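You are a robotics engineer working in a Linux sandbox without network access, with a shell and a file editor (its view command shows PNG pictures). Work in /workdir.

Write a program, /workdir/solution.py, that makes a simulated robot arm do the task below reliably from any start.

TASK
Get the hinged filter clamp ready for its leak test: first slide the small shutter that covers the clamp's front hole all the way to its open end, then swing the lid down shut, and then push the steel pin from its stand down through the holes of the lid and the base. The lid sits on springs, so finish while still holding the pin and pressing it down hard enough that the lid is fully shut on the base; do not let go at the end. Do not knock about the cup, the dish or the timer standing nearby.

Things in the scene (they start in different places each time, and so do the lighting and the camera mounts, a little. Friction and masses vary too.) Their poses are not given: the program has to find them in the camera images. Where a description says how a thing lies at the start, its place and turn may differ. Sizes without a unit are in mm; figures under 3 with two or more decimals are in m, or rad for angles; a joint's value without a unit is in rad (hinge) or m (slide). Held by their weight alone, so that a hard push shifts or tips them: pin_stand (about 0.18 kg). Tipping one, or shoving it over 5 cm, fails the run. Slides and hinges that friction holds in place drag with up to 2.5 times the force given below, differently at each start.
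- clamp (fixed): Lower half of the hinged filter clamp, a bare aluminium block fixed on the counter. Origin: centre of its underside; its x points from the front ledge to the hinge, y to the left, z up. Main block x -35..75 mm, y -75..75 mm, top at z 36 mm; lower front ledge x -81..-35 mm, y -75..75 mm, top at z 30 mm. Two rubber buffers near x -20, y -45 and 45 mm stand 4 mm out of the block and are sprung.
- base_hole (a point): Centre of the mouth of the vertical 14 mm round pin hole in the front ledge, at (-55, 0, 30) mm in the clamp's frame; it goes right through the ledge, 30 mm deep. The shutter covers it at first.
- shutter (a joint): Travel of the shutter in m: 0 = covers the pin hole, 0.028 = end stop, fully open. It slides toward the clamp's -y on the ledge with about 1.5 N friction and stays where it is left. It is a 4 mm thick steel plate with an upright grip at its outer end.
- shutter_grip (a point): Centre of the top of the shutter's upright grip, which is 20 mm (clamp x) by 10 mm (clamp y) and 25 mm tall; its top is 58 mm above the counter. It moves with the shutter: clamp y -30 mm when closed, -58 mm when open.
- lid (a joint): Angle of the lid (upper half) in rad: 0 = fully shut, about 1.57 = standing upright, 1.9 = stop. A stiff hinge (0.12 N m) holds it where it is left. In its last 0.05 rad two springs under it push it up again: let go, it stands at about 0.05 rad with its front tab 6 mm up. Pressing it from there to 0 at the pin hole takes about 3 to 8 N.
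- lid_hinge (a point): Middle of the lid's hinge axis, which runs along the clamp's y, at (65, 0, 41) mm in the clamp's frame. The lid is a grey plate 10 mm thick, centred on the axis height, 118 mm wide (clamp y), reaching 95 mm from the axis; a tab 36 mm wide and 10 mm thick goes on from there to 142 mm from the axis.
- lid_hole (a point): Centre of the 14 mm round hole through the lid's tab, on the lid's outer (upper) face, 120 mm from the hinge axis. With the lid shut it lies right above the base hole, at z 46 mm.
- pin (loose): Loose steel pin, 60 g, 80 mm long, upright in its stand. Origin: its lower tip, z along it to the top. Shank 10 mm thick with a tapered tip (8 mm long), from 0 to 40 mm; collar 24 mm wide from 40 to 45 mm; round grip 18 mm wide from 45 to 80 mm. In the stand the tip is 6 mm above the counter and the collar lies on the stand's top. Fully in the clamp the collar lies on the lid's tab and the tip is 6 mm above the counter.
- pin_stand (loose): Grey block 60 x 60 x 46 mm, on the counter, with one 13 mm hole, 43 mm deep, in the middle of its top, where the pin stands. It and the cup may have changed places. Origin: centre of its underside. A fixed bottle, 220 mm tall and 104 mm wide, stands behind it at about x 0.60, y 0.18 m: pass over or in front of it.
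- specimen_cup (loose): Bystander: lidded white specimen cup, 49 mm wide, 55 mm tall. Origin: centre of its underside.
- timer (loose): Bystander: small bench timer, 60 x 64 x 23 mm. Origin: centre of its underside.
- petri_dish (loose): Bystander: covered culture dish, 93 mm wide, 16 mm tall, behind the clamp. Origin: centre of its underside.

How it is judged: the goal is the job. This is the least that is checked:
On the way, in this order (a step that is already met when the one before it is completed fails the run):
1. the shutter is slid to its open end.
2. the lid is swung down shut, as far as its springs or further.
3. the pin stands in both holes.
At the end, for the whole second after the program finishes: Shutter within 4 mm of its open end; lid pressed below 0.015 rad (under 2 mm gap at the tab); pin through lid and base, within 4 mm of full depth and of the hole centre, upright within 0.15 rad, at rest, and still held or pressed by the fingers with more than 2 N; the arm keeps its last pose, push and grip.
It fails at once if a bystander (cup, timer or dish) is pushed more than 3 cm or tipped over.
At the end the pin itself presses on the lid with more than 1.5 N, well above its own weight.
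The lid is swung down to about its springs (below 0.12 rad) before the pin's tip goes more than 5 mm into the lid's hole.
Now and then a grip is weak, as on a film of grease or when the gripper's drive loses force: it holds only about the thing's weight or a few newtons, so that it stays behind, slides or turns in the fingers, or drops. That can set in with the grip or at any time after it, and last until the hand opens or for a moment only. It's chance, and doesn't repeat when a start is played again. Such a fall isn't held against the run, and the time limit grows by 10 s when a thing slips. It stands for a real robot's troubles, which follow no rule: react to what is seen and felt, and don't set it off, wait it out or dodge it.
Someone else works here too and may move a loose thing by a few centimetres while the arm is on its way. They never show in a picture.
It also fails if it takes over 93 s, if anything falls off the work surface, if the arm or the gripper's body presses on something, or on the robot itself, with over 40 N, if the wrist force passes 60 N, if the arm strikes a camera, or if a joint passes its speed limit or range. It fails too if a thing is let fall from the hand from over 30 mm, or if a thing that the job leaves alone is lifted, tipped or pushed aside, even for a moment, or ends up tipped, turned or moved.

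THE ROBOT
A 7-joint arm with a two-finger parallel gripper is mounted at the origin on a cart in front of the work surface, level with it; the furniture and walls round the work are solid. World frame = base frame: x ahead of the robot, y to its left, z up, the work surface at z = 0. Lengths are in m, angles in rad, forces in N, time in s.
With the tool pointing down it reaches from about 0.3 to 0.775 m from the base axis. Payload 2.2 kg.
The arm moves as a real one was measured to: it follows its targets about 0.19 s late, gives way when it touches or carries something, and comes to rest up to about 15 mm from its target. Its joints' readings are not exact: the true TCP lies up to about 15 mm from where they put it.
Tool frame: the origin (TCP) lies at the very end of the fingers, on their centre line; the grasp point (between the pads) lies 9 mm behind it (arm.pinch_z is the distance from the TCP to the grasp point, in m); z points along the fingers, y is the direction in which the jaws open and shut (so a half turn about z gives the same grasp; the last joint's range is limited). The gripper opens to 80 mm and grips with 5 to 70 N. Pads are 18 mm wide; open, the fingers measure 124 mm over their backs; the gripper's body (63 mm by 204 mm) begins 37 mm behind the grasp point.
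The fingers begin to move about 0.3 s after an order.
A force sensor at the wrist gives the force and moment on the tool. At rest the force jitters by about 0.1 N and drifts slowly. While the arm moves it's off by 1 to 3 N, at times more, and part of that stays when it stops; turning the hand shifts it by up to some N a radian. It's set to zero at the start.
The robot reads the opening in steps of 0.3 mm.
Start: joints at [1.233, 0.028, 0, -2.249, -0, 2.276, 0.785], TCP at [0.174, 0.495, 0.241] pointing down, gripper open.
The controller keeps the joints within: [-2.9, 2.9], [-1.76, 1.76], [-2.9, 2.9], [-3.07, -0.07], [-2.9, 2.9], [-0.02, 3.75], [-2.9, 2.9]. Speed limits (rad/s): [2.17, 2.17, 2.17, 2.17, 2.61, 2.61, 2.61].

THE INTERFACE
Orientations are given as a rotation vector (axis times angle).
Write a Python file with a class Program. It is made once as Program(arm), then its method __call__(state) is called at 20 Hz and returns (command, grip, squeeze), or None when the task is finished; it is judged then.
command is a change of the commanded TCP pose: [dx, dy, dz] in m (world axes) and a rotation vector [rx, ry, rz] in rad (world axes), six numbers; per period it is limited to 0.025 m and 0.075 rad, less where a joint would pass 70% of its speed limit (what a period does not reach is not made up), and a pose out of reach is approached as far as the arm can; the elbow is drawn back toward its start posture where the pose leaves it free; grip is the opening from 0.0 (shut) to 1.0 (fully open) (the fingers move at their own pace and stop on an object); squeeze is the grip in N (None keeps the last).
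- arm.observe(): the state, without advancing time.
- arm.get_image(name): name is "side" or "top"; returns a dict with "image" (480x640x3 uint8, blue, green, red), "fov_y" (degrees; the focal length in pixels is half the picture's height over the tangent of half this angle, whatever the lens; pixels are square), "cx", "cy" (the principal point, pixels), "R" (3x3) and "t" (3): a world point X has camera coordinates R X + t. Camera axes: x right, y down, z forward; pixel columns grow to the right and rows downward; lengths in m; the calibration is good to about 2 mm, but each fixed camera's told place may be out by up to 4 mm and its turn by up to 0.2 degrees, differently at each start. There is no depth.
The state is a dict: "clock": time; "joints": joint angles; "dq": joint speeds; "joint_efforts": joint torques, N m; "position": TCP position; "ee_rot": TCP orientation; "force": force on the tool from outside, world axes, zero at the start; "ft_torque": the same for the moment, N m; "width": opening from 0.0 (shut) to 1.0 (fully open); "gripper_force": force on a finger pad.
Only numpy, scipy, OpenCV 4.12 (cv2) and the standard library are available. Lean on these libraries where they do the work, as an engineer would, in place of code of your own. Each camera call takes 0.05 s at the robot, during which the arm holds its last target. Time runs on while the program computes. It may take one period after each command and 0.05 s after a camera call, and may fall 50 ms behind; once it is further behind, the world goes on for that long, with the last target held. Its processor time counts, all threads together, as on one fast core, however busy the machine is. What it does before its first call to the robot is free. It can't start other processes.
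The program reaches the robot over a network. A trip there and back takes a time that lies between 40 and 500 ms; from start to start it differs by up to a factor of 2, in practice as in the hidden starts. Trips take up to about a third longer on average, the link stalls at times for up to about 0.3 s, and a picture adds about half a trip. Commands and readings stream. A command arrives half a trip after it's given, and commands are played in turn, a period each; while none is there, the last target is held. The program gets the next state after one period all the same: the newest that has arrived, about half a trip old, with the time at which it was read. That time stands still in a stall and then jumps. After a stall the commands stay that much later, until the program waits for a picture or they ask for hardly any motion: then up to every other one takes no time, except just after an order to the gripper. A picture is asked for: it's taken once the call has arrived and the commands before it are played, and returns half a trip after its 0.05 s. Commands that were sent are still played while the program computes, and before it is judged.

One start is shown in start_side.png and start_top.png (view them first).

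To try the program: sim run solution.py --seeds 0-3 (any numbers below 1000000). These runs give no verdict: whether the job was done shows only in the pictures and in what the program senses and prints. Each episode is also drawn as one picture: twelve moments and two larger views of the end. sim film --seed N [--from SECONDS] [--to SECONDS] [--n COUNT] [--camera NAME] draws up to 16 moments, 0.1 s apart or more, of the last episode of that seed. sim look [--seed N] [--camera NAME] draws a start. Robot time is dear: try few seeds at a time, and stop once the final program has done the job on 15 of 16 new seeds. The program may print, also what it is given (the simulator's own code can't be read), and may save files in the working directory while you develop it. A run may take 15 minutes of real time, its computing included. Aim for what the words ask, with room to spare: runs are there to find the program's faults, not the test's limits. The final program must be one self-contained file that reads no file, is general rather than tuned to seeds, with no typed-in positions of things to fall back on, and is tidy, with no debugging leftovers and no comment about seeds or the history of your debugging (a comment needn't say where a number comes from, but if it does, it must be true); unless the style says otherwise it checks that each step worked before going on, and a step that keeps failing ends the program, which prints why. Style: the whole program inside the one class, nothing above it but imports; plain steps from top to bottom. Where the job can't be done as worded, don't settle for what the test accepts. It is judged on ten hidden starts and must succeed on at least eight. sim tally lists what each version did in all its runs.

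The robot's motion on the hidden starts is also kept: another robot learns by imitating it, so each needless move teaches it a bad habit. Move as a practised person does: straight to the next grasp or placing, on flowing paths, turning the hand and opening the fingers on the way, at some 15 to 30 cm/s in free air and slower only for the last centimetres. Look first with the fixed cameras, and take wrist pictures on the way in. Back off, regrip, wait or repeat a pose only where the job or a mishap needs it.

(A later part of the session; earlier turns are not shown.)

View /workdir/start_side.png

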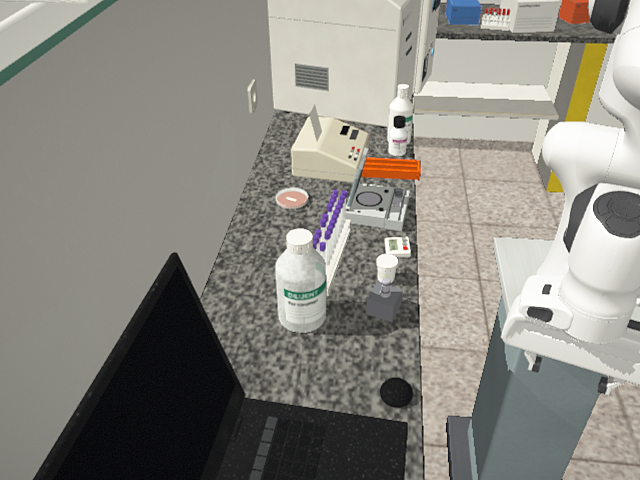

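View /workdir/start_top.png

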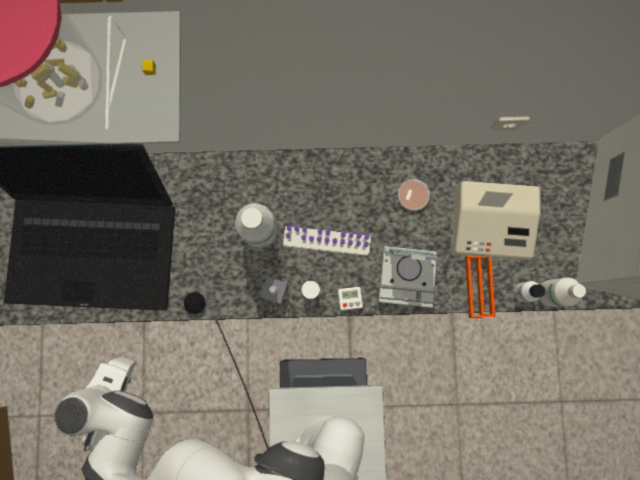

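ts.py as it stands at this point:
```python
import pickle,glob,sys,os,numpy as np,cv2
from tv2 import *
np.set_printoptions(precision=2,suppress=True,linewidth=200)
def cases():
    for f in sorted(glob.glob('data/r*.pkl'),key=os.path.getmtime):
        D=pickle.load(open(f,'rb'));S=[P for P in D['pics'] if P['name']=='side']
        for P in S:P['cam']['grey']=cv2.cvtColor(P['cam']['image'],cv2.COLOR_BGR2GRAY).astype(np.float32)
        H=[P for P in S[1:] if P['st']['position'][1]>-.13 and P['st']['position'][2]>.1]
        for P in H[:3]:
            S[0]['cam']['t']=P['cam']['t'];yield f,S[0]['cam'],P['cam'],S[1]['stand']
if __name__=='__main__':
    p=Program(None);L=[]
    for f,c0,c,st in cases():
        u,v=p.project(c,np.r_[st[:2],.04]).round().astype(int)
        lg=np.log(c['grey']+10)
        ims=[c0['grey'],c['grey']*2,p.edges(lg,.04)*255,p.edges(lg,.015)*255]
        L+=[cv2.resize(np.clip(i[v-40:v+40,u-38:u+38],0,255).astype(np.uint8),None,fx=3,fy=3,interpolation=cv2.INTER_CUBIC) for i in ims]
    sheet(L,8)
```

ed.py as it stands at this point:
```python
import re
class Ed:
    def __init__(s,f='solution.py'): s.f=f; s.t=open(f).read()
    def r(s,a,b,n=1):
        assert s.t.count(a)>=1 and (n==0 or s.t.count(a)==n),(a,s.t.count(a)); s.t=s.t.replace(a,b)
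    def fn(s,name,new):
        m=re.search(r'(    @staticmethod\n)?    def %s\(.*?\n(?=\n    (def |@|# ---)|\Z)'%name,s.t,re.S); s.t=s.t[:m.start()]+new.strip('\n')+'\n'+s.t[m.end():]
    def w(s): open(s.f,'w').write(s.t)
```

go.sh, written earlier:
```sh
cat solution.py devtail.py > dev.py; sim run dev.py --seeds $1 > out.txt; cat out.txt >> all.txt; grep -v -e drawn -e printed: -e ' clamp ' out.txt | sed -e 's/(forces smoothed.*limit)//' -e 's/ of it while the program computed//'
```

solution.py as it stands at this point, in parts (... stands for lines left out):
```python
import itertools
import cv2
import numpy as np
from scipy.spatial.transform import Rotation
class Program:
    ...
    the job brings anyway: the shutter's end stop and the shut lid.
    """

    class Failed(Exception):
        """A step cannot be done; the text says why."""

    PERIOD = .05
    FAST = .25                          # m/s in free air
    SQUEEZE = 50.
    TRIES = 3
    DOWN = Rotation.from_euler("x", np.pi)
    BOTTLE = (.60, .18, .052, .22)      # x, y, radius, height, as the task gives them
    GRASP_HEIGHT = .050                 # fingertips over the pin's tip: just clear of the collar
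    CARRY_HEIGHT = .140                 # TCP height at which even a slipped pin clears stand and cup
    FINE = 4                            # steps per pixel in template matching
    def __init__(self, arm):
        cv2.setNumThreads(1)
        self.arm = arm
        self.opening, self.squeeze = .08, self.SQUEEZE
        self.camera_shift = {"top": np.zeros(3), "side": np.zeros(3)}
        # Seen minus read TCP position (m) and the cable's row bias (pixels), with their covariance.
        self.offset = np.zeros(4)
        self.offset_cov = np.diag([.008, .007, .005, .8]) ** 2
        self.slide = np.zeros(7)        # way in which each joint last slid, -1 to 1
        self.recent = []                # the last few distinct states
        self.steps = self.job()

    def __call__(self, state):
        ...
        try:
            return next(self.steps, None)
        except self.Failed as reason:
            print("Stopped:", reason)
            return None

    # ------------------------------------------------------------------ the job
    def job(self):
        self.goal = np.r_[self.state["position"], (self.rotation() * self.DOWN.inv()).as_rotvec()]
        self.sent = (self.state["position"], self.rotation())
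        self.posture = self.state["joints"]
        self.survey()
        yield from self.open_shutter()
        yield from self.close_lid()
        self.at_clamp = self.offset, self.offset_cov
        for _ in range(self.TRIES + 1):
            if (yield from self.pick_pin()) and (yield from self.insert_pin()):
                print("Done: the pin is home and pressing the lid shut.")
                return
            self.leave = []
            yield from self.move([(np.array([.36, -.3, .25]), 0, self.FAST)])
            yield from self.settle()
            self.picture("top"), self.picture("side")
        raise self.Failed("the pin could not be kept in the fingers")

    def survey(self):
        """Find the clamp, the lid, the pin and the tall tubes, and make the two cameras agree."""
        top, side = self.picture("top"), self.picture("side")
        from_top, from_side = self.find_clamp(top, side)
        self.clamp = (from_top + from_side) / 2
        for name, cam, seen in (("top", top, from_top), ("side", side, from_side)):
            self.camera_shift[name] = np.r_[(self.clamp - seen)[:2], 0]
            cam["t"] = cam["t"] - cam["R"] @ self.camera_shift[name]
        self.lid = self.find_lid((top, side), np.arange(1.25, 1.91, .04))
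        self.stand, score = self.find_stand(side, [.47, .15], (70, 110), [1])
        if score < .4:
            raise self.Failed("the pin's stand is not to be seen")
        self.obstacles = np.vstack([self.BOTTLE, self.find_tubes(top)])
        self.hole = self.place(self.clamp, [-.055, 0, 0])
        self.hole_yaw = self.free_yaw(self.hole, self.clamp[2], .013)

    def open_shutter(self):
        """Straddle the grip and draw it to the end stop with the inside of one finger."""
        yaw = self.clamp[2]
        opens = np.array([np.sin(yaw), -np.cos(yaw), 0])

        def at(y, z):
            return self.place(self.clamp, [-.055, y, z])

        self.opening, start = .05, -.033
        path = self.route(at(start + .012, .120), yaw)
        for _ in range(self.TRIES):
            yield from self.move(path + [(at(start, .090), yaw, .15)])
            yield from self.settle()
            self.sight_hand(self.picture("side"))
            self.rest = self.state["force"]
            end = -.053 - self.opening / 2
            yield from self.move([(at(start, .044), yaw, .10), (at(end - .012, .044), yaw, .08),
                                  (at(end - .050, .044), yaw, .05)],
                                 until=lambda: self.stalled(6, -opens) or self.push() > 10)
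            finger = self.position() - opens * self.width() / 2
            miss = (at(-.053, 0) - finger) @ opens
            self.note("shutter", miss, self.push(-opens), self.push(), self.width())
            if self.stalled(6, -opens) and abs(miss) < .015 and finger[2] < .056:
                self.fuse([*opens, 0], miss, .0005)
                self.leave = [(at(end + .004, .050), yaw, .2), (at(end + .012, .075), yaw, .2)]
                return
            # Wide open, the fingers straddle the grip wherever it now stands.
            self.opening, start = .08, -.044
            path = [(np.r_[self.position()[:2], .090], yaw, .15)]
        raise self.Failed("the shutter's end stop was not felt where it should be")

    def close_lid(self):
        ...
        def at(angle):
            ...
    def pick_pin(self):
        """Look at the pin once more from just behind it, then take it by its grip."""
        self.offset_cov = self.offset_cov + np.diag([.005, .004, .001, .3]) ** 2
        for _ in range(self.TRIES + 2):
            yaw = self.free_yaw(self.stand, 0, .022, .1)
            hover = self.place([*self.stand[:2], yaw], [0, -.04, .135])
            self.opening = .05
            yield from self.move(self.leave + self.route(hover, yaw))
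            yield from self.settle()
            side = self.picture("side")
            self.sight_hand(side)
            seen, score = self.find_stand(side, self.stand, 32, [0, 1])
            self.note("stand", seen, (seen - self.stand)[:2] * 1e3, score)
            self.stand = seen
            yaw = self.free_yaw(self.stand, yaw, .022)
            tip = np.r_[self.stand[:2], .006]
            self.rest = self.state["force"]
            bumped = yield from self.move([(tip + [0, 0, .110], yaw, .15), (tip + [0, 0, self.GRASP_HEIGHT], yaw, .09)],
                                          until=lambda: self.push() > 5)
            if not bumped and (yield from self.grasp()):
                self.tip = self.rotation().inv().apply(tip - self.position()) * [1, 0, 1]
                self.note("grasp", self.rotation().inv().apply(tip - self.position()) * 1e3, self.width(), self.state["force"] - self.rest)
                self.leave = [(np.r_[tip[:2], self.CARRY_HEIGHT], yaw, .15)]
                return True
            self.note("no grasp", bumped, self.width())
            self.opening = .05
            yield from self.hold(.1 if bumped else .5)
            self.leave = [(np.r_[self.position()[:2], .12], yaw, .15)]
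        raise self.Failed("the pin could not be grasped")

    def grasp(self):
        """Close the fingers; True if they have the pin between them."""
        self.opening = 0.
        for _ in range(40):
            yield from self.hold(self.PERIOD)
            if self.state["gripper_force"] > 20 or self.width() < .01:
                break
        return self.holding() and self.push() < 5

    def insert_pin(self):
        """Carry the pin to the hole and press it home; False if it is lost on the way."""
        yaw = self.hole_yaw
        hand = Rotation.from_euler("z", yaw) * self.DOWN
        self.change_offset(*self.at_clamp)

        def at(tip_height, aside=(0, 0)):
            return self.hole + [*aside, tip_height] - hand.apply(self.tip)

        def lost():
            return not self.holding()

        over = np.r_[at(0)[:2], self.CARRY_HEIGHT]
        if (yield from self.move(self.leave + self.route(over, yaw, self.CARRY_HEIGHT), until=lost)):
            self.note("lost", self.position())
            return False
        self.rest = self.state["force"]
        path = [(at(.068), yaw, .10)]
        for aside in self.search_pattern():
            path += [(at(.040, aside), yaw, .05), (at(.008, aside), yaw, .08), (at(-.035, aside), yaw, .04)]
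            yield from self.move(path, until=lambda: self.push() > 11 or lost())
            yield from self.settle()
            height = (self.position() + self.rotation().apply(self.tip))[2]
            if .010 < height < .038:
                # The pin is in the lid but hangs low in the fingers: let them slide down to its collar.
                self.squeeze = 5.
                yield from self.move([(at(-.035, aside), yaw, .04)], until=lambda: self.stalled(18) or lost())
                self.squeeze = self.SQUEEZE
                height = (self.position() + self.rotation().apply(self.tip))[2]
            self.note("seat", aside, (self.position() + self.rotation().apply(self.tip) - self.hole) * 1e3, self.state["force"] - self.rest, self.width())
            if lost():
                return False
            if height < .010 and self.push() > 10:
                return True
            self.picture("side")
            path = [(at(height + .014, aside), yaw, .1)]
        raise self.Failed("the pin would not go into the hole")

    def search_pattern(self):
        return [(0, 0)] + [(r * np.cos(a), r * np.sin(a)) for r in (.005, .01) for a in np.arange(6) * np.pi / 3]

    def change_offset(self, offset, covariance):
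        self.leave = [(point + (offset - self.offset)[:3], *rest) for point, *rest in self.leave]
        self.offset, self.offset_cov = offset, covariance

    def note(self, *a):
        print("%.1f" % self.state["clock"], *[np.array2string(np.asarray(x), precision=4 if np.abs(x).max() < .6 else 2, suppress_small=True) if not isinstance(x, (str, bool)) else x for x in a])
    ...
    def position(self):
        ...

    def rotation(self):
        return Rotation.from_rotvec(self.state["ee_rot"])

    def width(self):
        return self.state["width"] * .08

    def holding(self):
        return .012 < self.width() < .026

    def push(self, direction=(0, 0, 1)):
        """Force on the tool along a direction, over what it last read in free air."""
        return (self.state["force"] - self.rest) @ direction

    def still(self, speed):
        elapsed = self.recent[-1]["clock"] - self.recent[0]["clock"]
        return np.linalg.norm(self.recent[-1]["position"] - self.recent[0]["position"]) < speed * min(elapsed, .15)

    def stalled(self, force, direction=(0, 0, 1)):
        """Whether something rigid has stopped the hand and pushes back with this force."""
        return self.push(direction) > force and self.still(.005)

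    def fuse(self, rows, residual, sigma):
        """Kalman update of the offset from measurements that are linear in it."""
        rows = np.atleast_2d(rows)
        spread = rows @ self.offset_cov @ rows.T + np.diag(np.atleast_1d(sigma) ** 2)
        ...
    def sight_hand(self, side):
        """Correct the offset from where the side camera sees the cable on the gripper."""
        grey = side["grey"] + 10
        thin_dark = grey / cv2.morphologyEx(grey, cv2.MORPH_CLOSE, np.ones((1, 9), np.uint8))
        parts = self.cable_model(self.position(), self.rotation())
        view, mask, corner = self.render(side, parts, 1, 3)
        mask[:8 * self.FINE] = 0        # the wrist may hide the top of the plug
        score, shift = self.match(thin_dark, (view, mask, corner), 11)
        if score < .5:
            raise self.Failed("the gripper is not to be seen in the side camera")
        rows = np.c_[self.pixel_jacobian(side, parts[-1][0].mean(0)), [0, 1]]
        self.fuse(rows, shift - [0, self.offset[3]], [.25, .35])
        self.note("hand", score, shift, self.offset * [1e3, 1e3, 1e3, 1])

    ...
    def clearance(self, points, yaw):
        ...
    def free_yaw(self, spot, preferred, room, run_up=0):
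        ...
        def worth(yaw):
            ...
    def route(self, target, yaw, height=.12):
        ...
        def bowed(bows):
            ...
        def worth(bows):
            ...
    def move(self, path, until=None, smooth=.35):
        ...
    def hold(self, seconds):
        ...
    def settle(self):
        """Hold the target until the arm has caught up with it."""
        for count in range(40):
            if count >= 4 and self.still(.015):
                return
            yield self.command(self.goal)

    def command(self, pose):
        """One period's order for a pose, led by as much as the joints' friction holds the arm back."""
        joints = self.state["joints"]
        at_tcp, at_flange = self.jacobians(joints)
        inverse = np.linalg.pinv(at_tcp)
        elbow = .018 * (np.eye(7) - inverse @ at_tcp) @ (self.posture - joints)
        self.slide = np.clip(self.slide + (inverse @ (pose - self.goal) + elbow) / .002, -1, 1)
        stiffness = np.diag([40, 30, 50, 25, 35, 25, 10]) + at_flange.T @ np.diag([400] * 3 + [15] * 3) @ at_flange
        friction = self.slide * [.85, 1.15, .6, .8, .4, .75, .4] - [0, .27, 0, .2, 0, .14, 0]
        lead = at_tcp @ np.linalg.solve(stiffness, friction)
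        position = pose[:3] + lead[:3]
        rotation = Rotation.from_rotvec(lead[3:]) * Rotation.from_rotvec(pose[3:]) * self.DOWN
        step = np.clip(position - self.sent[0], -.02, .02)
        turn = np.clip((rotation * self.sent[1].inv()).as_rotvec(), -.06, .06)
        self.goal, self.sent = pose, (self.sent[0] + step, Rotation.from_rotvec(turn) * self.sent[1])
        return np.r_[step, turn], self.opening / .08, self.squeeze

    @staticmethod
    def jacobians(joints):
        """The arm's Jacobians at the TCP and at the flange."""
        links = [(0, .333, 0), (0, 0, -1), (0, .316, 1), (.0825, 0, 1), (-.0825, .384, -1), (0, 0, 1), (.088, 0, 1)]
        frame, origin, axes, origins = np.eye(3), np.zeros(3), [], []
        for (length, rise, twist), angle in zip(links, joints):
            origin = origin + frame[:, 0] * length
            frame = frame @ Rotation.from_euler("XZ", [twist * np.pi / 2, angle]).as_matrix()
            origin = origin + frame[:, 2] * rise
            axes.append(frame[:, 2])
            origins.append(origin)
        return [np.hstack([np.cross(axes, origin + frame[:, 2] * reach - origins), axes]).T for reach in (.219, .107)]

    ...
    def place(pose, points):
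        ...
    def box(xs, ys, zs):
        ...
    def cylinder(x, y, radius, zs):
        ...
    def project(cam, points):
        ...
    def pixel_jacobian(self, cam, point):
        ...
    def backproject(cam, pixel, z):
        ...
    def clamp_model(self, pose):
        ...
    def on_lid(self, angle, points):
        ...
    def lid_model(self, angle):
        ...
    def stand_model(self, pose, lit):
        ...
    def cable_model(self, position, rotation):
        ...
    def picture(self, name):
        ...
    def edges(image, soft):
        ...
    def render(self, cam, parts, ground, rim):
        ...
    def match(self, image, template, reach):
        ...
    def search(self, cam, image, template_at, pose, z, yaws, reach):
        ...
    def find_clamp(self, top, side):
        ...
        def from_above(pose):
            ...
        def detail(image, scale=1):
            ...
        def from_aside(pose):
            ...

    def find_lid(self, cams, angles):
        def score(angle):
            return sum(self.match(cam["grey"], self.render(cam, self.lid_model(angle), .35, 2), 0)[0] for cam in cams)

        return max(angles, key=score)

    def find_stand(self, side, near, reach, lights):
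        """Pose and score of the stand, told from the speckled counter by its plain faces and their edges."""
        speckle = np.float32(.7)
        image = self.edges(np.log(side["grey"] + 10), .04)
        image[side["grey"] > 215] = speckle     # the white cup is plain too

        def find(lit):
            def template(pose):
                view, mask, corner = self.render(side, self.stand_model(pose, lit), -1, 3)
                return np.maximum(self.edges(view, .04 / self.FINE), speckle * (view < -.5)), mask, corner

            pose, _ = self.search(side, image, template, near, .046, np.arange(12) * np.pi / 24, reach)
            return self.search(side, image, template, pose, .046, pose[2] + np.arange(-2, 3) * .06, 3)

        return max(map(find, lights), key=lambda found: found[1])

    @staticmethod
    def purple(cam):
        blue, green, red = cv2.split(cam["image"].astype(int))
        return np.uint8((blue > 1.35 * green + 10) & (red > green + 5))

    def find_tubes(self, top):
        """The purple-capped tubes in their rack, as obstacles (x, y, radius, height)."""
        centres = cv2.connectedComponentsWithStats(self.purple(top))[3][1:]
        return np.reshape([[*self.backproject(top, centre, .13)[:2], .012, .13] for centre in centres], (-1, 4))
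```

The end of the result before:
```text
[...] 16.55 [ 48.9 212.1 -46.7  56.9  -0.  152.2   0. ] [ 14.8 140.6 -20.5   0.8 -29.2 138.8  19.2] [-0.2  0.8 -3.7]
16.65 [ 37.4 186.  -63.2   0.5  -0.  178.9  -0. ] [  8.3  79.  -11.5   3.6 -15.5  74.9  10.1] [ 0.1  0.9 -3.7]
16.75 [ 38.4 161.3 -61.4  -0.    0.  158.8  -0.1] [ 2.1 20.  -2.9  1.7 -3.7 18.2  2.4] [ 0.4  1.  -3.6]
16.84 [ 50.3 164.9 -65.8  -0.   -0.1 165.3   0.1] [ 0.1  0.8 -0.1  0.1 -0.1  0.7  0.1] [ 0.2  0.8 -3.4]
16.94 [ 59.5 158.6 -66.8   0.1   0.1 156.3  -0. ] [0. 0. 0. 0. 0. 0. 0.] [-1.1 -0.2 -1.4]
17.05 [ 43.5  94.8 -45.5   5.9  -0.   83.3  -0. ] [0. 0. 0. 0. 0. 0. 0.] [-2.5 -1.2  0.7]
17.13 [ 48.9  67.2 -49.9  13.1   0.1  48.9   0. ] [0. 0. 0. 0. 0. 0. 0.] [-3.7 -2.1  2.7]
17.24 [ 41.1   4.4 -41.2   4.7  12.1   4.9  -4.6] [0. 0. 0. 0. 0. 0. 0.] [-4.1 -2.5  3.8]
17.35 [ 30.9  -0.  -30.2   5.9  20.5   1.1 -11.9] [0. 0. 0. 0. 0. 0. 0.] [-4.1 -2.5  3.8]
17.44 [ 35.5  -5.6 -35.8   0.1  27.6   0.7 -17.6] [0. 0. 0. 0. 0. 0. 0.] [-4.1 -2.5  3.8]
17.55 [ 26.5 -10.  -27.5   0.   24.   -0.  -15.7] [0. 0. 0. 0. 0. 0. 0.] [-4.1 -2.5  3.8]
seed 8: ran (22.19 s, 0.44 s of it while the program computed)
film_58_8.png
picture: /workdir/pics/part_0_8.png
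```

```bash
cd /workdir; cat > tc.py <<'E'
from ts import *
L=[]
for f in sorted(glob.glob('data/r*.pkl'),key=os.path.getmtime):
    D=pickle.load(open(f,'rb'));S=[P for P in D['pics'] if P['name']=='side'][1:3]
    for P in S:
        p=Program(None);c=P['cam'];g=cv2.cvtColor(c['image'],cv2.COLOR_BGR2GRAY).astype(np.float32)+10
        R=Rotation.from_rotvec(P['st']['ee_rot']);parts=p.cable_model(P['st']['position']+P['offset'][:3],R);o=[]
        for k,top in (((1,9),8),((1,13),8),((9,9),8),((11,11),10)):
            view,mask,corner=p.render(c,parts,1,3);mask[:top*4]=0
            s,sh=p.match(g/cv2.morphologyEx(g,cv2.MORPH_CLOSE,np.ones(k,np.uint8)),(view,mask,corner),11);o.append('%.2f %-14s'%(s,sh))
        print('%5.2f'%(R*p.DOWN.inv()).as_rotvec()[2],*o)
        c=dict(c,cx=c['cx']+sh[0],cy=c['cy']+sh[1]);L.append(over(p,c,parts,parts[2][0].mean(0),16,24,7))
sheet(L,8)
E
python3 tc.py
```

View /workdir/pics/a.png

```text
-0.28 0.95 [-0.5  3.5]    0.95 [-0.5  3.5]    0.95 [-0.5  3.5]    0.95 [-0.5  3.5]   
 0.00 0.93 [ 1.   -1.75]  0.93 [ 1.   -1.75]  0.93 [ 1.   -1.75]  0.93 [ 1.   -1.75] 
 0.29 0.91 [0.5 3. ]      0.90 [0.5 3. ]      0.91 [0.5 3. ]      0.93 [0.5 2.5]     
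-0.10 0.86 [ 1.5  -0.25]  0.86 [ 1.5 -0.5]    0.88 [ 1.5 -0.5]    0.88 [ 1.5 -0.5]   
-0.11 0.94 [0.5  2.75]    0.94 [0.5  2.75]    0.94 [0.5  2.75]    0.95 [0.5  2.25]   
-0.00 0.92 [ 0.75 -1.  ]  0.92 [ 0.75 -1.  ]  0.92 [ 0.75 -1.  ]  0.92 [ 0.75 -1.  ] 
 0.07 0.97 [0.   0.75]    0.96 [0.   0.75]    0.96 [0.   0.75]    0.96 [-0.25  1.  ] 
-0.00 0.93 [0.75 0.25]    0.93 [0.75 0.25]    0.93 [0.75 0.25]    0.93 [0.75 0.25]   
-0.23 0.88 [0.75 3.5 ]    0.88 [0.75 3.5 ]    0.88 [0.75 3.5 ]    0.88 [0.75 3.5 ]   
-0.20 0.74 [ 3.   -3.75]  0.83 [ 3.  -3.5]    0.83 [ 3.  -3.5]    0.83 [ 3.   -3.75] 
-0.23 0.94 [-1.75  3.75]  0.94 [-1.75  3.75]  0.94 [-2.  4.]      0.93 [-1.75  3.75] 
-0.60 0.56 [ 3.5  -2.75]  0.84 [ 3.5 -3. ]    0.84 [ 3.5 -3. ]    0.83 [ 3.5 -3. ]   
-0.06 0.93 [-0.5   2.75]  0.93 [-0.5   2.75]  0.93 [-0.5   2.75]  0.95 [-0.5  2. ]   
-0.01 0.94 [ 1.   -0.75]  0.94 [ 1.   -0.75]  0.94 [ 1.   -0.75]  0.94 [ 1. -1.]     
-0.16 0.92 [-1.25  3.25]  0.92 [-1.25  3.25]  0.92 [-1.   2.5]    0.94 [-1.    2.25] 
-0.00 0.91 [ 2.  -0.5]    0.91 [ 2.   -0.25]  0.91 [ 2.   -0.25]  0.91 [ 2.  -0.5]   
 0.18 0.94 [0.5  0.75]    0.93 [0.5 1. ]      0.93 [0.5 1. ]      0.94 [0.5  0.75]   
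-0.00 0.94 [0.75 0.  ]    0.94 [ 0.75 -0.25]  0.94 [ 0.75 -0.25]  0.93 [ 0.75 -0.25] 
 0.19 0.94 [-2.75  4.  ]  0.94 [-2.75  4.  ]  0.94 [-2.75  4.  ]  0.94 [-2.75  4.  ] 
-0.01 0.90 [ 2.25 -2.75]  0.91 [ 2.25 -2.75]  0.90 [ 2.25 -2.5 ]  0.91 [ 2.25 -2.75] 
-0.26 0.68 [0.  1.5]      0.68 [-0.25  2.25]  0.71 [0.   1.75]    0.69 [0.   1.75]   
-0.01 0.82 [ 1.25 -1.25]  0.83 [ 1.25 -1.  ]  0.83 [ 1.25 -1.25]  0.83 [ 1.25 -1.25] 
-0.19 0.95 [-0.5  3. ]    0.95 [-0.5  3. ]    0.95 [-0.5  3. ]    0.96 [-0.5   2.75] 
-0.28 0.73 [ 2.75 -0.25]  0.83 [ 3.  -0.5]    0.82 [ 3.  -0.5]    0.82 [ 3.  -0.5]   
-0.13 0.91 [-0.5   2.25]  0.91 [-0.5   2.25]  0.92 [-0.5   2.25]  0.91 [-0.5  2. ]   
-0.09 0.92 [ 2.25 -1.25]  0.92 [ 2.25 -1.25]  0.92 [ 2.25 -1.25]  0.92 [ 2.25 -1.25] 
-0.19 0.94 [-0.5  3.5]    0.94 [-0.5  3.5]    0.93 [-0.5  3.5]    0.94 [-0.5  3.5]   
-0.00 0.91 [ 1.75 -1.75]  0.91 [ 1.75 -2.  ]  0.92 [ 2.   -2.75]  0.92 [ 1.75 -2.  ]
```

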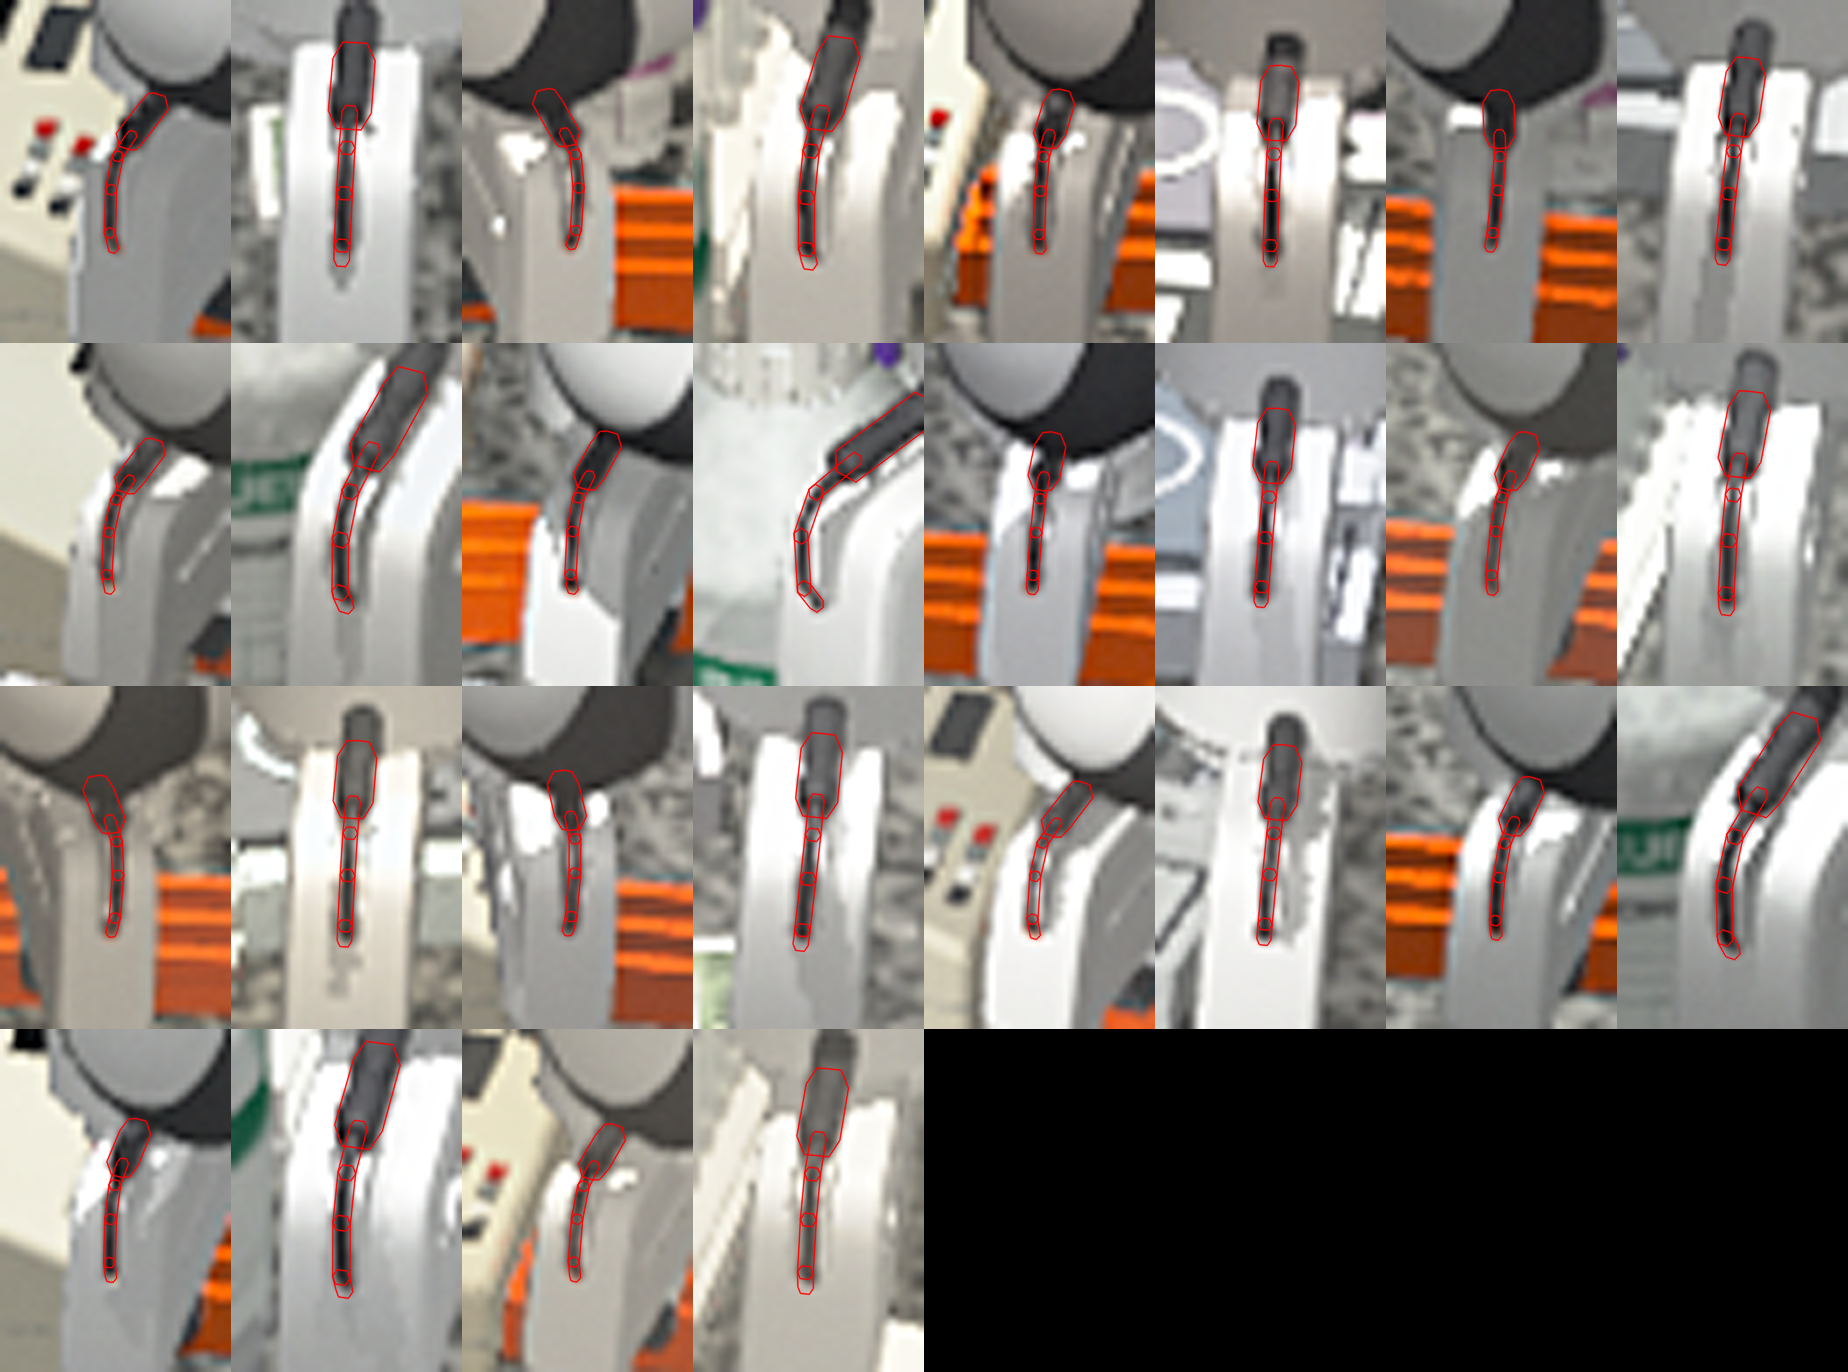

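```bash
cd /workdir; python3 - <<'E'
from ed import *
e=Ed()
e.r("np.ones((1, 9), np.uint8)","np.ones((1, 13), np.uint8)")
e.r("FAST = .25 ","FAST = .28 ")
e.r("abs(miss) < .015","abs(miss) < .018")
e.fn('job','''
    def job(self):
        self.start()
        self.survey()
        yield from self.open_shutter()
        yield from self.close_lid()
        yield from self.fetch_pin()
        yield from self.press_pin()
        print("Done: the shutter is open, and the pin is home and pressing the lid shut.")

    def start(self):
        """Take the arm's first pose as its target. A pose is a position and a turn away from DOWN."""
        self.goal = np.r_[self.state["position"], (self.rotation() * self.DOWN.inv()).as_rotvec()]
        self.lagging = self.goal
        self.sent = (self.state["position"], self.rotation())
        self.posture = self.state["joints"]
''')
e.fn('pick_pin','''
    def fetch_pin(self):
        """Take the pin from its stand and bring it down onto the clamp's hole."""
        at_clamp = self.offset, self.offset_cov
        for _ in range(self.TRIES + 1):
            self.offset_cov = self.offset_cov + np.diag([.005, .004, .001, .3]) ** 2
            yield from self.pick_pin()
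            lift = np.r_[self.goal[:2], self.CARRY_HEIGHT]
            self.offset, self.offset_cov = at_clamp
            lift[:2] += self.offset[:2]
            over = np.r_[self.pin_at(0)[:2], self.CARRY_HEIGHT]
            path = [(lift, self.goal[5], .16), *self.route(over, self.hole_yaw, self.CARRY_HEIGHT),
                    (self.pin_at(.066), self.hole_yaw, .10), *self.stroke((0, 0))]

            def weak_in_stand():
                low = self.goal[2] < .08 and np.linalg.norm((self.position() - lift)[:2]) < .02
                return low and self.state["gripper_force"] < 10

            yield from self.move(path, until=lambda: self.pressed() or weak_in_stand())
            self.note("carried", self.position(), self.holding(), self.state["gripper_force"])
            if np.linalg.norm((self.position() - lift)[:2]) > .02:
                return
            # The pin has stayed in its stand: set it down if it has risen at all, and start afresh.
            if self.holding():
                yield from self.move([(np.r_[lift[:2], .006 + self.GRASP_HEIGHT], self.goal[5], .1)],
                                     until=lambda: self.push() > 5)
                yield from self.release()
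            self.leave = [(lift, self.goal[5], .2)]
        raise self.Failed("the pin keeps slipping out of the fingers")

    def pick_pin(self):
        """Look at the pin once more from just behind it, then take it by its grip."""
        back = .04
        for _ in range(self.TRIES + 1):
            yaw = self.free_yaw(self.stand, 0, .022, .1)
            self.opening = self.OPEN
            yield from self.move(self.leave + self.route(self.place([*self.stand[:2], yaw], [0, -back, .135]), yaw))
            yield from self.settle()
            side = self.picture("side")
            self.sight_hand(side)
            self.leave = []
            if not self.track_stand(side):
                back = .12              # it may have been moved to where the hand hides it
                continue
            yaw = self.free_yaw(self.stand, yaw, .022)
            tip = np.r_[self.stand[:2], .006]
            self.rest = self.state["force"]
            bumped = yield from self.move([(tip + [0, 0, .112], yaw, .15), (tip + [0, 0, self.GRASP_HEIGHT], yaw, .09)],
                                          until=lambda: self.push() > 5)
            if not bumped and (yield from self.grasp()):
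                # The jaws centre the pin between them; across the pads it stays where it was.
                self.tip = self.rotation().inv().apply(tip - self.position()) * [1, 0, 1]
                self.note("grasp", self.rotation().inv().apply(tip - self.position()) * 1e3, self.width())
                return
            self.note("no grasp", bumped, self.width())
            if not bumped:
                yield from self.release()
            self.leave = [(np.r_[self.position()[:2], .12], yaw, .15)]
        raise self.Failed("the pin could not be found and grasped in its stand")

    def press_pin(self):
        """Make sure that the pin is home, feeling round for the hole if it stands on the lid instead."""
        ring = [radius * np.array([np.cos(turn), np.sin(turn)])
                for radius in (.006, .011) for turn in self.hole_yaw + np.radians([0, 180, 60, 240, 120, 300])]
        aside = (0, 0)
        for following in ring:
            yield from self.settle()
            if not self.holding():
                yield from self.retake_pin()
                yield from self.move(self.stroke(aside)[-1:], until=self.pressed)
            elif .010 < self.tip_height() < .036:
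                # The pin is in the hole but has slipped in the fingers: let them slide down to its collar.
                self.squeeze = 5.
                yield from self.move(self.stroke(aside)[-1:], until=lambda: self.stalled(17))
                self.squeeze = self.SQUEEZE
                yield from self.hold(.5)
            self.note("seat", aside, (self.position() + self.rotation().apply(self.tip) - self.hole) * 1e3, self.state["force"] - self.rest, self.width(), self.state["gripper_force"])
            if self.holding() and self.tip_height() < .010 and self.push() > 11:
                return
            clear = max(self.tip_height(), .046) + .012
            path = [(self.pin_at(clear, aside), self.hole_yaw, .12), (self.pin_at(clear, following), self.hole_yaw, .03)]
            aside = following
            yield from self.move(path + self.stroke(aside), until=lambda: self.pressed() and self.descending())
        raise self.Failed("the pin would not go into the hole")

    def retake_pin(self):
        """A pin that slips out over the hole drops into it, where it can be grasped again."""
        if np.linalg.norm((self.position() - self.pin_at(0))[:2]) < .008:
            yield from self.move([(np.r_[self.position()[:2], .105], self.hole_yaw, .12)])
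            yield from self.release()
            self.tip = np.array([0, 0, self.GRASP_HEIGHT])
            bumped = yield from self.move([(self.pin_at(.010), self.hole_yaw, .08)], until=lambda: self.push() > 5)
            if not bumped and (yield from self.grasp()):
                return
        raise self.Failed("the pin fell out of the fingers and stands neither in its stand nor in the clamp")

    def pin_at(self, height, aside=(0, 0)):
        """TCP position that puts the held pin's tip at a height over the hole."""
        hand = Rotation.from_euler("z", self.hole_yaw) * self.DOWN
        return self.hole + [*aside, height] - hand.apply(self.tip)

    def stroke(self, aside):
        """The pin's way down. It ends well below full depth, since the arm gives way as it presses."""
        return [(self.pin_at(height, aside), self.hole_yaw, speed)
                for height, speed in ((.042, .05), (.012, .08), (-.045, .045))]
''')
e.fn('grasp','''
    def grasp(self):
        """Close the fingers; True if they have a firm hold on the pin."""
        self.opening = 0.
        for _ in range(24):
            yield from self.hold(self.PERIOD)
            if self.state["gripper_force"] > 20 or self.width() < .01:
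                break
        return self.holding() and self.state["gripper_force"] > 20 and self.push() < 5

    def release(self):
        self.opening = self.OPEN
        for _ in range(24):
            if self.width() > .026:
                return
            yield from self.hold(self.PERIOD)
''')
for n in ('insert_pin','search_pattern','change_offset'): e.fn(n,'@@'); e.r('\n@@\n','')
e.fn('holding','''
    def holding(self):
        return .012 < self.width() < .026

    def tip_height(self):
        return (self.position() + self.rotation().apply(self.tip))[2]

    def pressed(self):
        """Whether the pin's way down is over: it is pressed firmly on something, or it is gone."""
        return self.stalled(13) or self.push() > 18 or not self.holding()

    def descending(self):
        return self.goal[2] < self.lagging[2] - .003
''')
e.r("self.opening, start = .05, -.033","self.opening, start = self.OPEN, -.033")
e.r("    TRIES = 3\n","    OPEN = .05                          # opening of the fingers on their way to a grip\n    TRIES = 3\n")
e.r("        self.recent = [] ","        self.rest = np.zeros(3)         # what the force sensor last read in free air\n        self.load = 0.                  # smoothed downward push\n        self.leave = []                 # waypoints away from the last step, which the next one starts with\n        self.recent = [] ")
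e.fn('command','''
    def command(self, pose):
        """One period's order for a pose.

        The arm acts as a spring with friction in its joints. The order leads the pose by what that
        friction holds back, and by what keeps a downward push from also pushing sideways.
        """
        joints = self.state["joints"]
        at_tcp, at_flange = self.jacobians(joints)
        stiffness = np.diag([40, 30, 50, 25, 35, 25, 10]) + at_flange.T @ np.diag([400] * 3 + [15] * 3) @ at_flange
        give = at_tcp @ np.linalg.inv(stiffness)
        inverse = np.linalg.pinv(at_tcp)
        motion = .35 * (pose - self.lagging)
        self.lagging = self.lagging + motion
        elbow = .018 * (np.eye(7) - inverse @ at_tcp) @ (self.posture - joints)
        self.slide = np.clip(self.slide + (inverse @ motion + elbow) / .002, -1, 1)
        lead = give @ (self.slide * [.85, 1.15, .6, .8, .4, .75, .4] - [0, .27, 0, .2, 0, .14, 0])
        self.load += .4 * (max(self.push() - 3, 0) - self.load)
        lead -= self.load * (give @ at_tcp[2]) * [1, 1, 0, 1, 1, 1]
        rotation = Rotation.from_rotvec(lead[3:]) * Rotation.from_rotvec(pose[3:]) * self.DOWN
        step = np.clip(pose[:3] + lead[:3] - self.sent[0], -.022, .022)
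        turn = np.clip((rotation * self.sent[1].inv()).as_rotvec(), -.06, .06)
        self.goal, self.sent = pose, (self.sent[0] + step, Rotation.from_rotvec(turn) * self.sent[1])
        return np.r_[step, turn], self.opening / .08, self.squeeze
''')
e.fn('find_stand','''
    def find_stand(self, side, near, reach, lights):
        """Pose and score of the stand, told from the speckled counter by its plain faces and their edges.

        With a `reach` of 0 pixels only the pose `near` is refined. `lights` holds 1 for lit, 0 for shaded.
        """
        speckle = np.float32(.7)
        image = self.edges(np.log(side["grey"] + 10), .04)
        image[side["grey"] > 215] = speckle     # the white cup is plain too

        def find(lit):
            def template(pose):
                view, mask, corner = self.render(side, self.stand_model(pose, lit), -1, 3)
                return np.maximum(self.edges(view, .04 / self.FINE), speckle * (view < -.5)), mask, corner

            if not np.any(reach):
                return self.search(side, image, template, near, .046, [near[2]], 3)
            pose, _ = self.search(side, image, template, near, .046, np.arange(12) * np.pi / 24, reach)
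            return self.search(side, image, template, pose, .046, pose[2] + np.arange(-2, 3) * .06, 3)

        return max(map(find, lights), key=lambda found: found[1])

    def track_stand(self, side):
        """Update the stand's pose, in case someone has moved it; False if it is not to be seen."""
        pose, score = self.find_stand(side, self.stand, 0, (0, 1))
        self.note("stand", pose, (pose - self.stand)[:2] * 1e3, score)
        if score < .7:
            elsewhere, better = self.find_stand(side, self.stand, 36, (0, 1))
            self.note("stand2", (elsewhere - self.stand)[:2] * 1e3, better)
            if better > score + .05:
                pose, score = elsewhere, better
        if score > .4:
            self.stand = pose
        return score > .4
''')
e.w()
E
sh go.sh 100-111
```

```text
seed 100: ran (21.49 s, 0.42 s)
  peaks : {'wrist_N': 25.43, 'joint_speed': 0.33}
    5.2 hand 0.82 [0.   2.75] [-0.5   4.52 -4.1   0.29]
    6.9 shutter -0.0006 9.32 0.65 0.05
    10.7 lid True 0.0001 15.58
    13.5 hand 0.9 [ 1.75 -1.5 ] [-3.46  0.65 -3.3   0.17]
    13.5 stand [0.4028 0.1872 0.5345] [0. 0.] 0.79
    15.7 grasp [-0.69 -0.45 47.86] 0.0168
    19.8 carried [ 0.4645 -0.2361  0.0541] True 50.
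    20.0 seat [0 0] [-0.46 -0.54  6.  ] [-7.24  3.73 21.63] 0.0168 50.01
    Done: the shutter is open, and the pin is home and pressing the lid shut.
    key 567_2224
seed 101: ran (22.1 s, 0.37 s)
  peaks : {'wrist_N': 25.35, 'joint_speed': 0.28}
    5.0 hand 0.96 [-0.5   1.25] [ 1.07  2.1  -1.93  0.14]
    6.7 shutter -0.0021 10.19 2.69 0.05
    10.6 lid True -0.0022 14.96
    14.2 hand 0.92 [1.75 0.  ] [-2.06  5.05 -3.08 -0.51]
    14.2 stand [0.4383 0.2343 0.3218] [-0.  0.] 0.82
    16.3 grasp [-0.53 -0.43 48.08] 0.0168
    20.5 carried [ 0.3959 -0.2547  0.0539] True 50.
    20.7 seat [0 0] [-0.08 -0.69  5.63] [-6.54  4.05 23.19] 0.0168 50.
    Done: the shutter is open, and the pin is home and pressing the lid shut.
    key 2020_1760
seed 102: ran (37.86 s, 0.71 s)
  peaks : {'wrist_N': 28.27, 'joint_speed': 0.48}
    5.2 hand 0.87 [-1.25  1.75] [ 2.75  3.19 -2.7   0.19]
    6.8 shutter 0.0052 10.34 1.53 0.05
    10.7 lid False 0.0009 18.47
    16.3 lid True 0.0009 18.09
    20.1 hand 0.79 [2.25 3.5 ] [-1.12  3.22 -4.65  0.74]
    20.1 stand [0.51 0.33 0.65] [0.4732 0.059 ] 0.74
    22.4 grasp [-1.39 -2.56 48.53] 0.0168
    26.7 carried [ 0.5347 -0.2669  0.0935] True 50.
    26.9 seat [0 0] [ 4.27 -2.92 44.52] [-5.14  1.48 23.82] 0.0168 50.
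    28.9 seat [ 0.006  -0.0007] [11.47 -1.64 45.08] [-3.69  1.68 20.7 ] 0.0168 50.01
    31.1 seat [-0.006   0.0007] [-1.51 -0.26 43.87] [-3.43  1.58 23.5 ] 0.0168 50.02
    33.4 seat [0.0036 0.0048] [ 8.91  2.69 44.72] [-3.79  1.82 23.76] 0.0168 50.02
    36.3 seat [-0.0036 -0.0048] [-0.32 -6.39  5.69] [-3.87  2.19 19.32] 0.0168 50.
    Done: the shutter is open, and the pin is home and pressing the lid shut.
    key -2836_-1784
seed 103: ran (27.33 s, 0.62 s)
  peaks : {'wrist_N': 25.47, 'joint_speed': 0.34}
    5.4 hand 0.94 [-0.25  3.25] [ 0.32  5.41 -5.    0.36]
    7.4 shutter -0.0093 8.91 3.17 0.05
    11.0 lid True -0.0026 29.7
    13.9 hand 0.91 [ 1.75 -1.75] [-2.85 11.83 -2.83 -0.74]
    13.9 stand [0.4536 0.0851 0.06  ] [-0. -0.] 0.66
    13.9 stand2 [-0. -0.] 0.66
    16.2 grasp [-0.54 -0.02 48.03] 0.0171
    16.4 carried [0.4577 0.0878 0.0538] True 8.85
    19.5 hand 0.94 [ 1.75 -1.5 ] [-2.88 12.46 -2.89 -0.72]
    19.5 stand [0.4542 0.0834 0.06  ] [ 0.62 -1.67] 0.7
    19.5 stand2 [ 1.18 -1.62] 0.7
    21.8 grasp [-0.77  0.34 48.26] 0.0168
    25.7 carried [ 0.414  -0.275   0.0541] True 50.
    25.9 seat [0 0] [ 0.72 -1.28  5.67] [-6.18  4.01 21.2 ] 0.0168 50.
    Done: the shutter is open, and the pin is home and pressing the lid shut.
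    key 54_-357
seed 104: ran (21.02 s, 0.42 s)
  peaks : {'wrist_N': 25.56, 'joint_speed': 0.3}
    5.1 hand 0.9 [1.5 2.5] [-4.05  3.99 -3.65  0.27]
    6.8 shutter -0.0015 9.65 1.19 0.05
    10.6 lid True -0.0007 17.26
    13.2 hand 0.92 [ 1.25 -0.75] [-6.43  3.47 -3.41 -0.05]
    13.2 stand [0.3918 0.1403 0.    ] [ 0.54 -0.74] 0.77
    15.4 grasp [-0.66 -0.44 47.79] 0.0168
    19.4 carried [ 0.4635 -0.2438  0.0543] True 50.01
    19.6 seat [0 0] [ 0.19 -0.79  6.32] [-6.1   2.91 21.66] 0.0168 50.01
    Done: the shutter is open, and the pin is home and pressing the lid shut.
    key -731_-1855
seed 105: ran (22.73 s, 0.37 s)
  peaks : {'wrist_N': 23.71, 'joint_speed': 0.45}
    4.9 hand 0.93 [-0.5   3.25] [ 0.68  5.52 -4.78  0.34]
    6.5 shutter -0.0046 7.52 0.72 0.05
    10.2 lid True -0.0012 17.9
    14.2 hand 0.65 [ 2.5  -0.25] [-3.67  9.37 -3.7  -0.15]
    14.2 stand [0.56 0.31 1.56] [0. 0.] 0.71
    16.3 grasp [-2.26 -1.63 48.69] 0.0168
    21.1 carried [ 0.5083 -0.2307  0.0541] True 49.92
    21.3 seat [0 0] [ 1.69 -1.78  5.2 ] [-4.19  2.2  19.77] 0.0168 49.92
    Done: the shutter is open, and the pin is home and pressing the lid shut.
    key -3235_-559
seed 106: ran (21.92 s, 0.42 s)
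  peaks : {'wrist_N': 29.69, 'joint_speed': 0.29}
    5.5 hand 0.92 [0.   1.25] [-0.25  2.07 -1.91  0.14]
    7.2 shutter -0.0028 9.72 1.82 0.05
    10.6 lid True -0.0029 13.09
    13.8 hand 0.93 [ 1.75 -0.75] [-3.6   4.35 -3.24 -0.74]
    13.8 stand [0.44 0.16 1.25] [-0.5241 -0.0822] 0.78
    15.9 grasp [-0.52 -0.19 47.99] 0.0168
    20.2 carried [ 0.4185 -0.2796  0.0541] True 50.
    20.4 seat [0 0] [-0.17 -0.68  5.92] [-7.8   4.81 24.81] 0.0168 50.
    Done: the shutter is open, and the pin is home and pressing the lid shut.
    key 1678_614
seed 107: ran (14.38 s, 0.38 s)
  peaks : {'wrist_N': 17.14, 'joint_speed': 0.37}
    5.7 hand 0.94 [-1.25  2.25] [ 2.76  4.03 -3.46  0.25]
    7.2 shutter 0.0056 16.54 12.25 0.05
    8.9 hand 0.94 [-0.5   0.25] [ 3.39  4.05 -3.47  0.25]
    10.1 shutter 0.035 19.69 14.1 0.08
    11.7 hand 0.93 [-0.25  0.  ] [ 3.61  3.98 -3.31  0.24]
    12.9 shutter 0.0349 19.01 14.06 0.08
    Stopped: the shutter's end stop was not felt where it should be
    key -1847_-1538
seed 108: ran (37.05 s, 1.03 s)
  peaks : {'wrist_N': 25.85, 'joint_speed': 0.45}
    4.9 hand 0.92 [-1.   3.5] [ 1.76  6.08 -5.26  0.38]
    6.5 shutter -0.0021 7.42 0.2172 0.05
    10.4 lid False 0.0007 19.12
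    15.0 lid False 0.0008 18.12
    19.5 lid True 0.0008 18.25
    23.1 hand 0.74 [ 3.75 -2.75] [-3.07  0.86 -3.1   0.37]
    23.1 stand [0.572  0.3506 0.3218] [0.37 0.67] 0.79
    25.3 grasp [-1.97 -2.04 48.9 ] 0.0168
    25.6 carried [0.5775 0.3554 0.0546] True 3.23
    28.3 hand 0.74 [ 3.75 -2.75] [-3.07  0.86 -3.09  0.37]
    28.3 stand [0.5709 0.3486 0.3218] [-1.12 -2.01] 0.8
    30.5 grasp [-1.59 -1.38 49.57] 0.0168
    35.4 carried [ 0.4496 -0.2534  0.0535] True 49.94
    35.6 seat [0 0] [-0.33 -0.87  3.75] [-7.15  3.98 24.29] 0.0168 49.95
    Done: the shutter is open, and the pin is home and pressing the lid shut.
    key 2441_-658
seed 109: ran (26.01 s, 1.36 s)
  peaks : {'wrist_N': 19.67, 'joint_speed': 0.53}
    5.3 hand 0.92 [0.5 3. ] [-1.88  4.83 -4.53  0.33]
    6.8 shutter 0.0103 9. 1.56 0.05
    10.5 lid False 0.0048 14.55
    16.6 lid False 0.005 17.41
    22.5 lid False 0.005 15.94
    Stopped: the lid was not felt to come down on the base
    key 1646_1068
seed 110: ran (21.75 s, 0.35 s)
  peaks : {'wrist_N': 26.7, 'joint_speed': 0.32}
    5.0 hand 0.9 [1.25 0.25] [-3.12  0.2  -0.28  0.02]
    6.7 shutter 0.0014 8.54 1.19 0.05
    10.4 lid True -0.0029 18.31
    13.6 hand 0.87 [1.75 0.5 ] [-6.46  1.13 -3.81 -0.64]
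    13.6 stand [0.4483 0.1884 0.1909] [-0.5151 -0.0694] 0.73
    15.8 grasp [-0.41 -0.44 48.03] 0.0168
    20.1 carried [ 0.4878 -0.2728  0.0547] True 50.
    20.3 seat [0 0] [-1.08 -0.46  6.46] [-7.26  3.1  22.6 ] 0.0168 50.01
    Done: the shutter is open, and the pin is home and pressing the lid shut.
    key 2592_510
seed 111: ran (20.76 s, 0.4 s)
  peaks : {'wrist_N': 23.45, 'joint_speed': 0.31}
    4.9 hand 0.93 [-0.25  1.  ] [ 0.43  1.69 -1.55  0.11]
    6.6 shutter -0.002 10.29 2.27 0.05
    10.4 lid True -0.0028 14.58
    13.1 hand 0.97 [ 1.75 -1.75] [-2.89  0.69 -2.98 -0.8 ]
    13.1 stand [0.4301 0.1259 0.3327] [-0.04  0.8 ] 0.72
    15.2 grasp [-0.51 -0.42 47.83] 0.0171
    19.2 carried [ 0.4234 -0.276   0.0539] True 50.
    19.4 seat [0 0] [ 0.28 -1.12  5.89] [-5.11  3.24 20.83] 0.0168 50.
    Done: the shutter is open, and the pin is home and pressing the lid shut.
    key -2453_-1545
12 run
```

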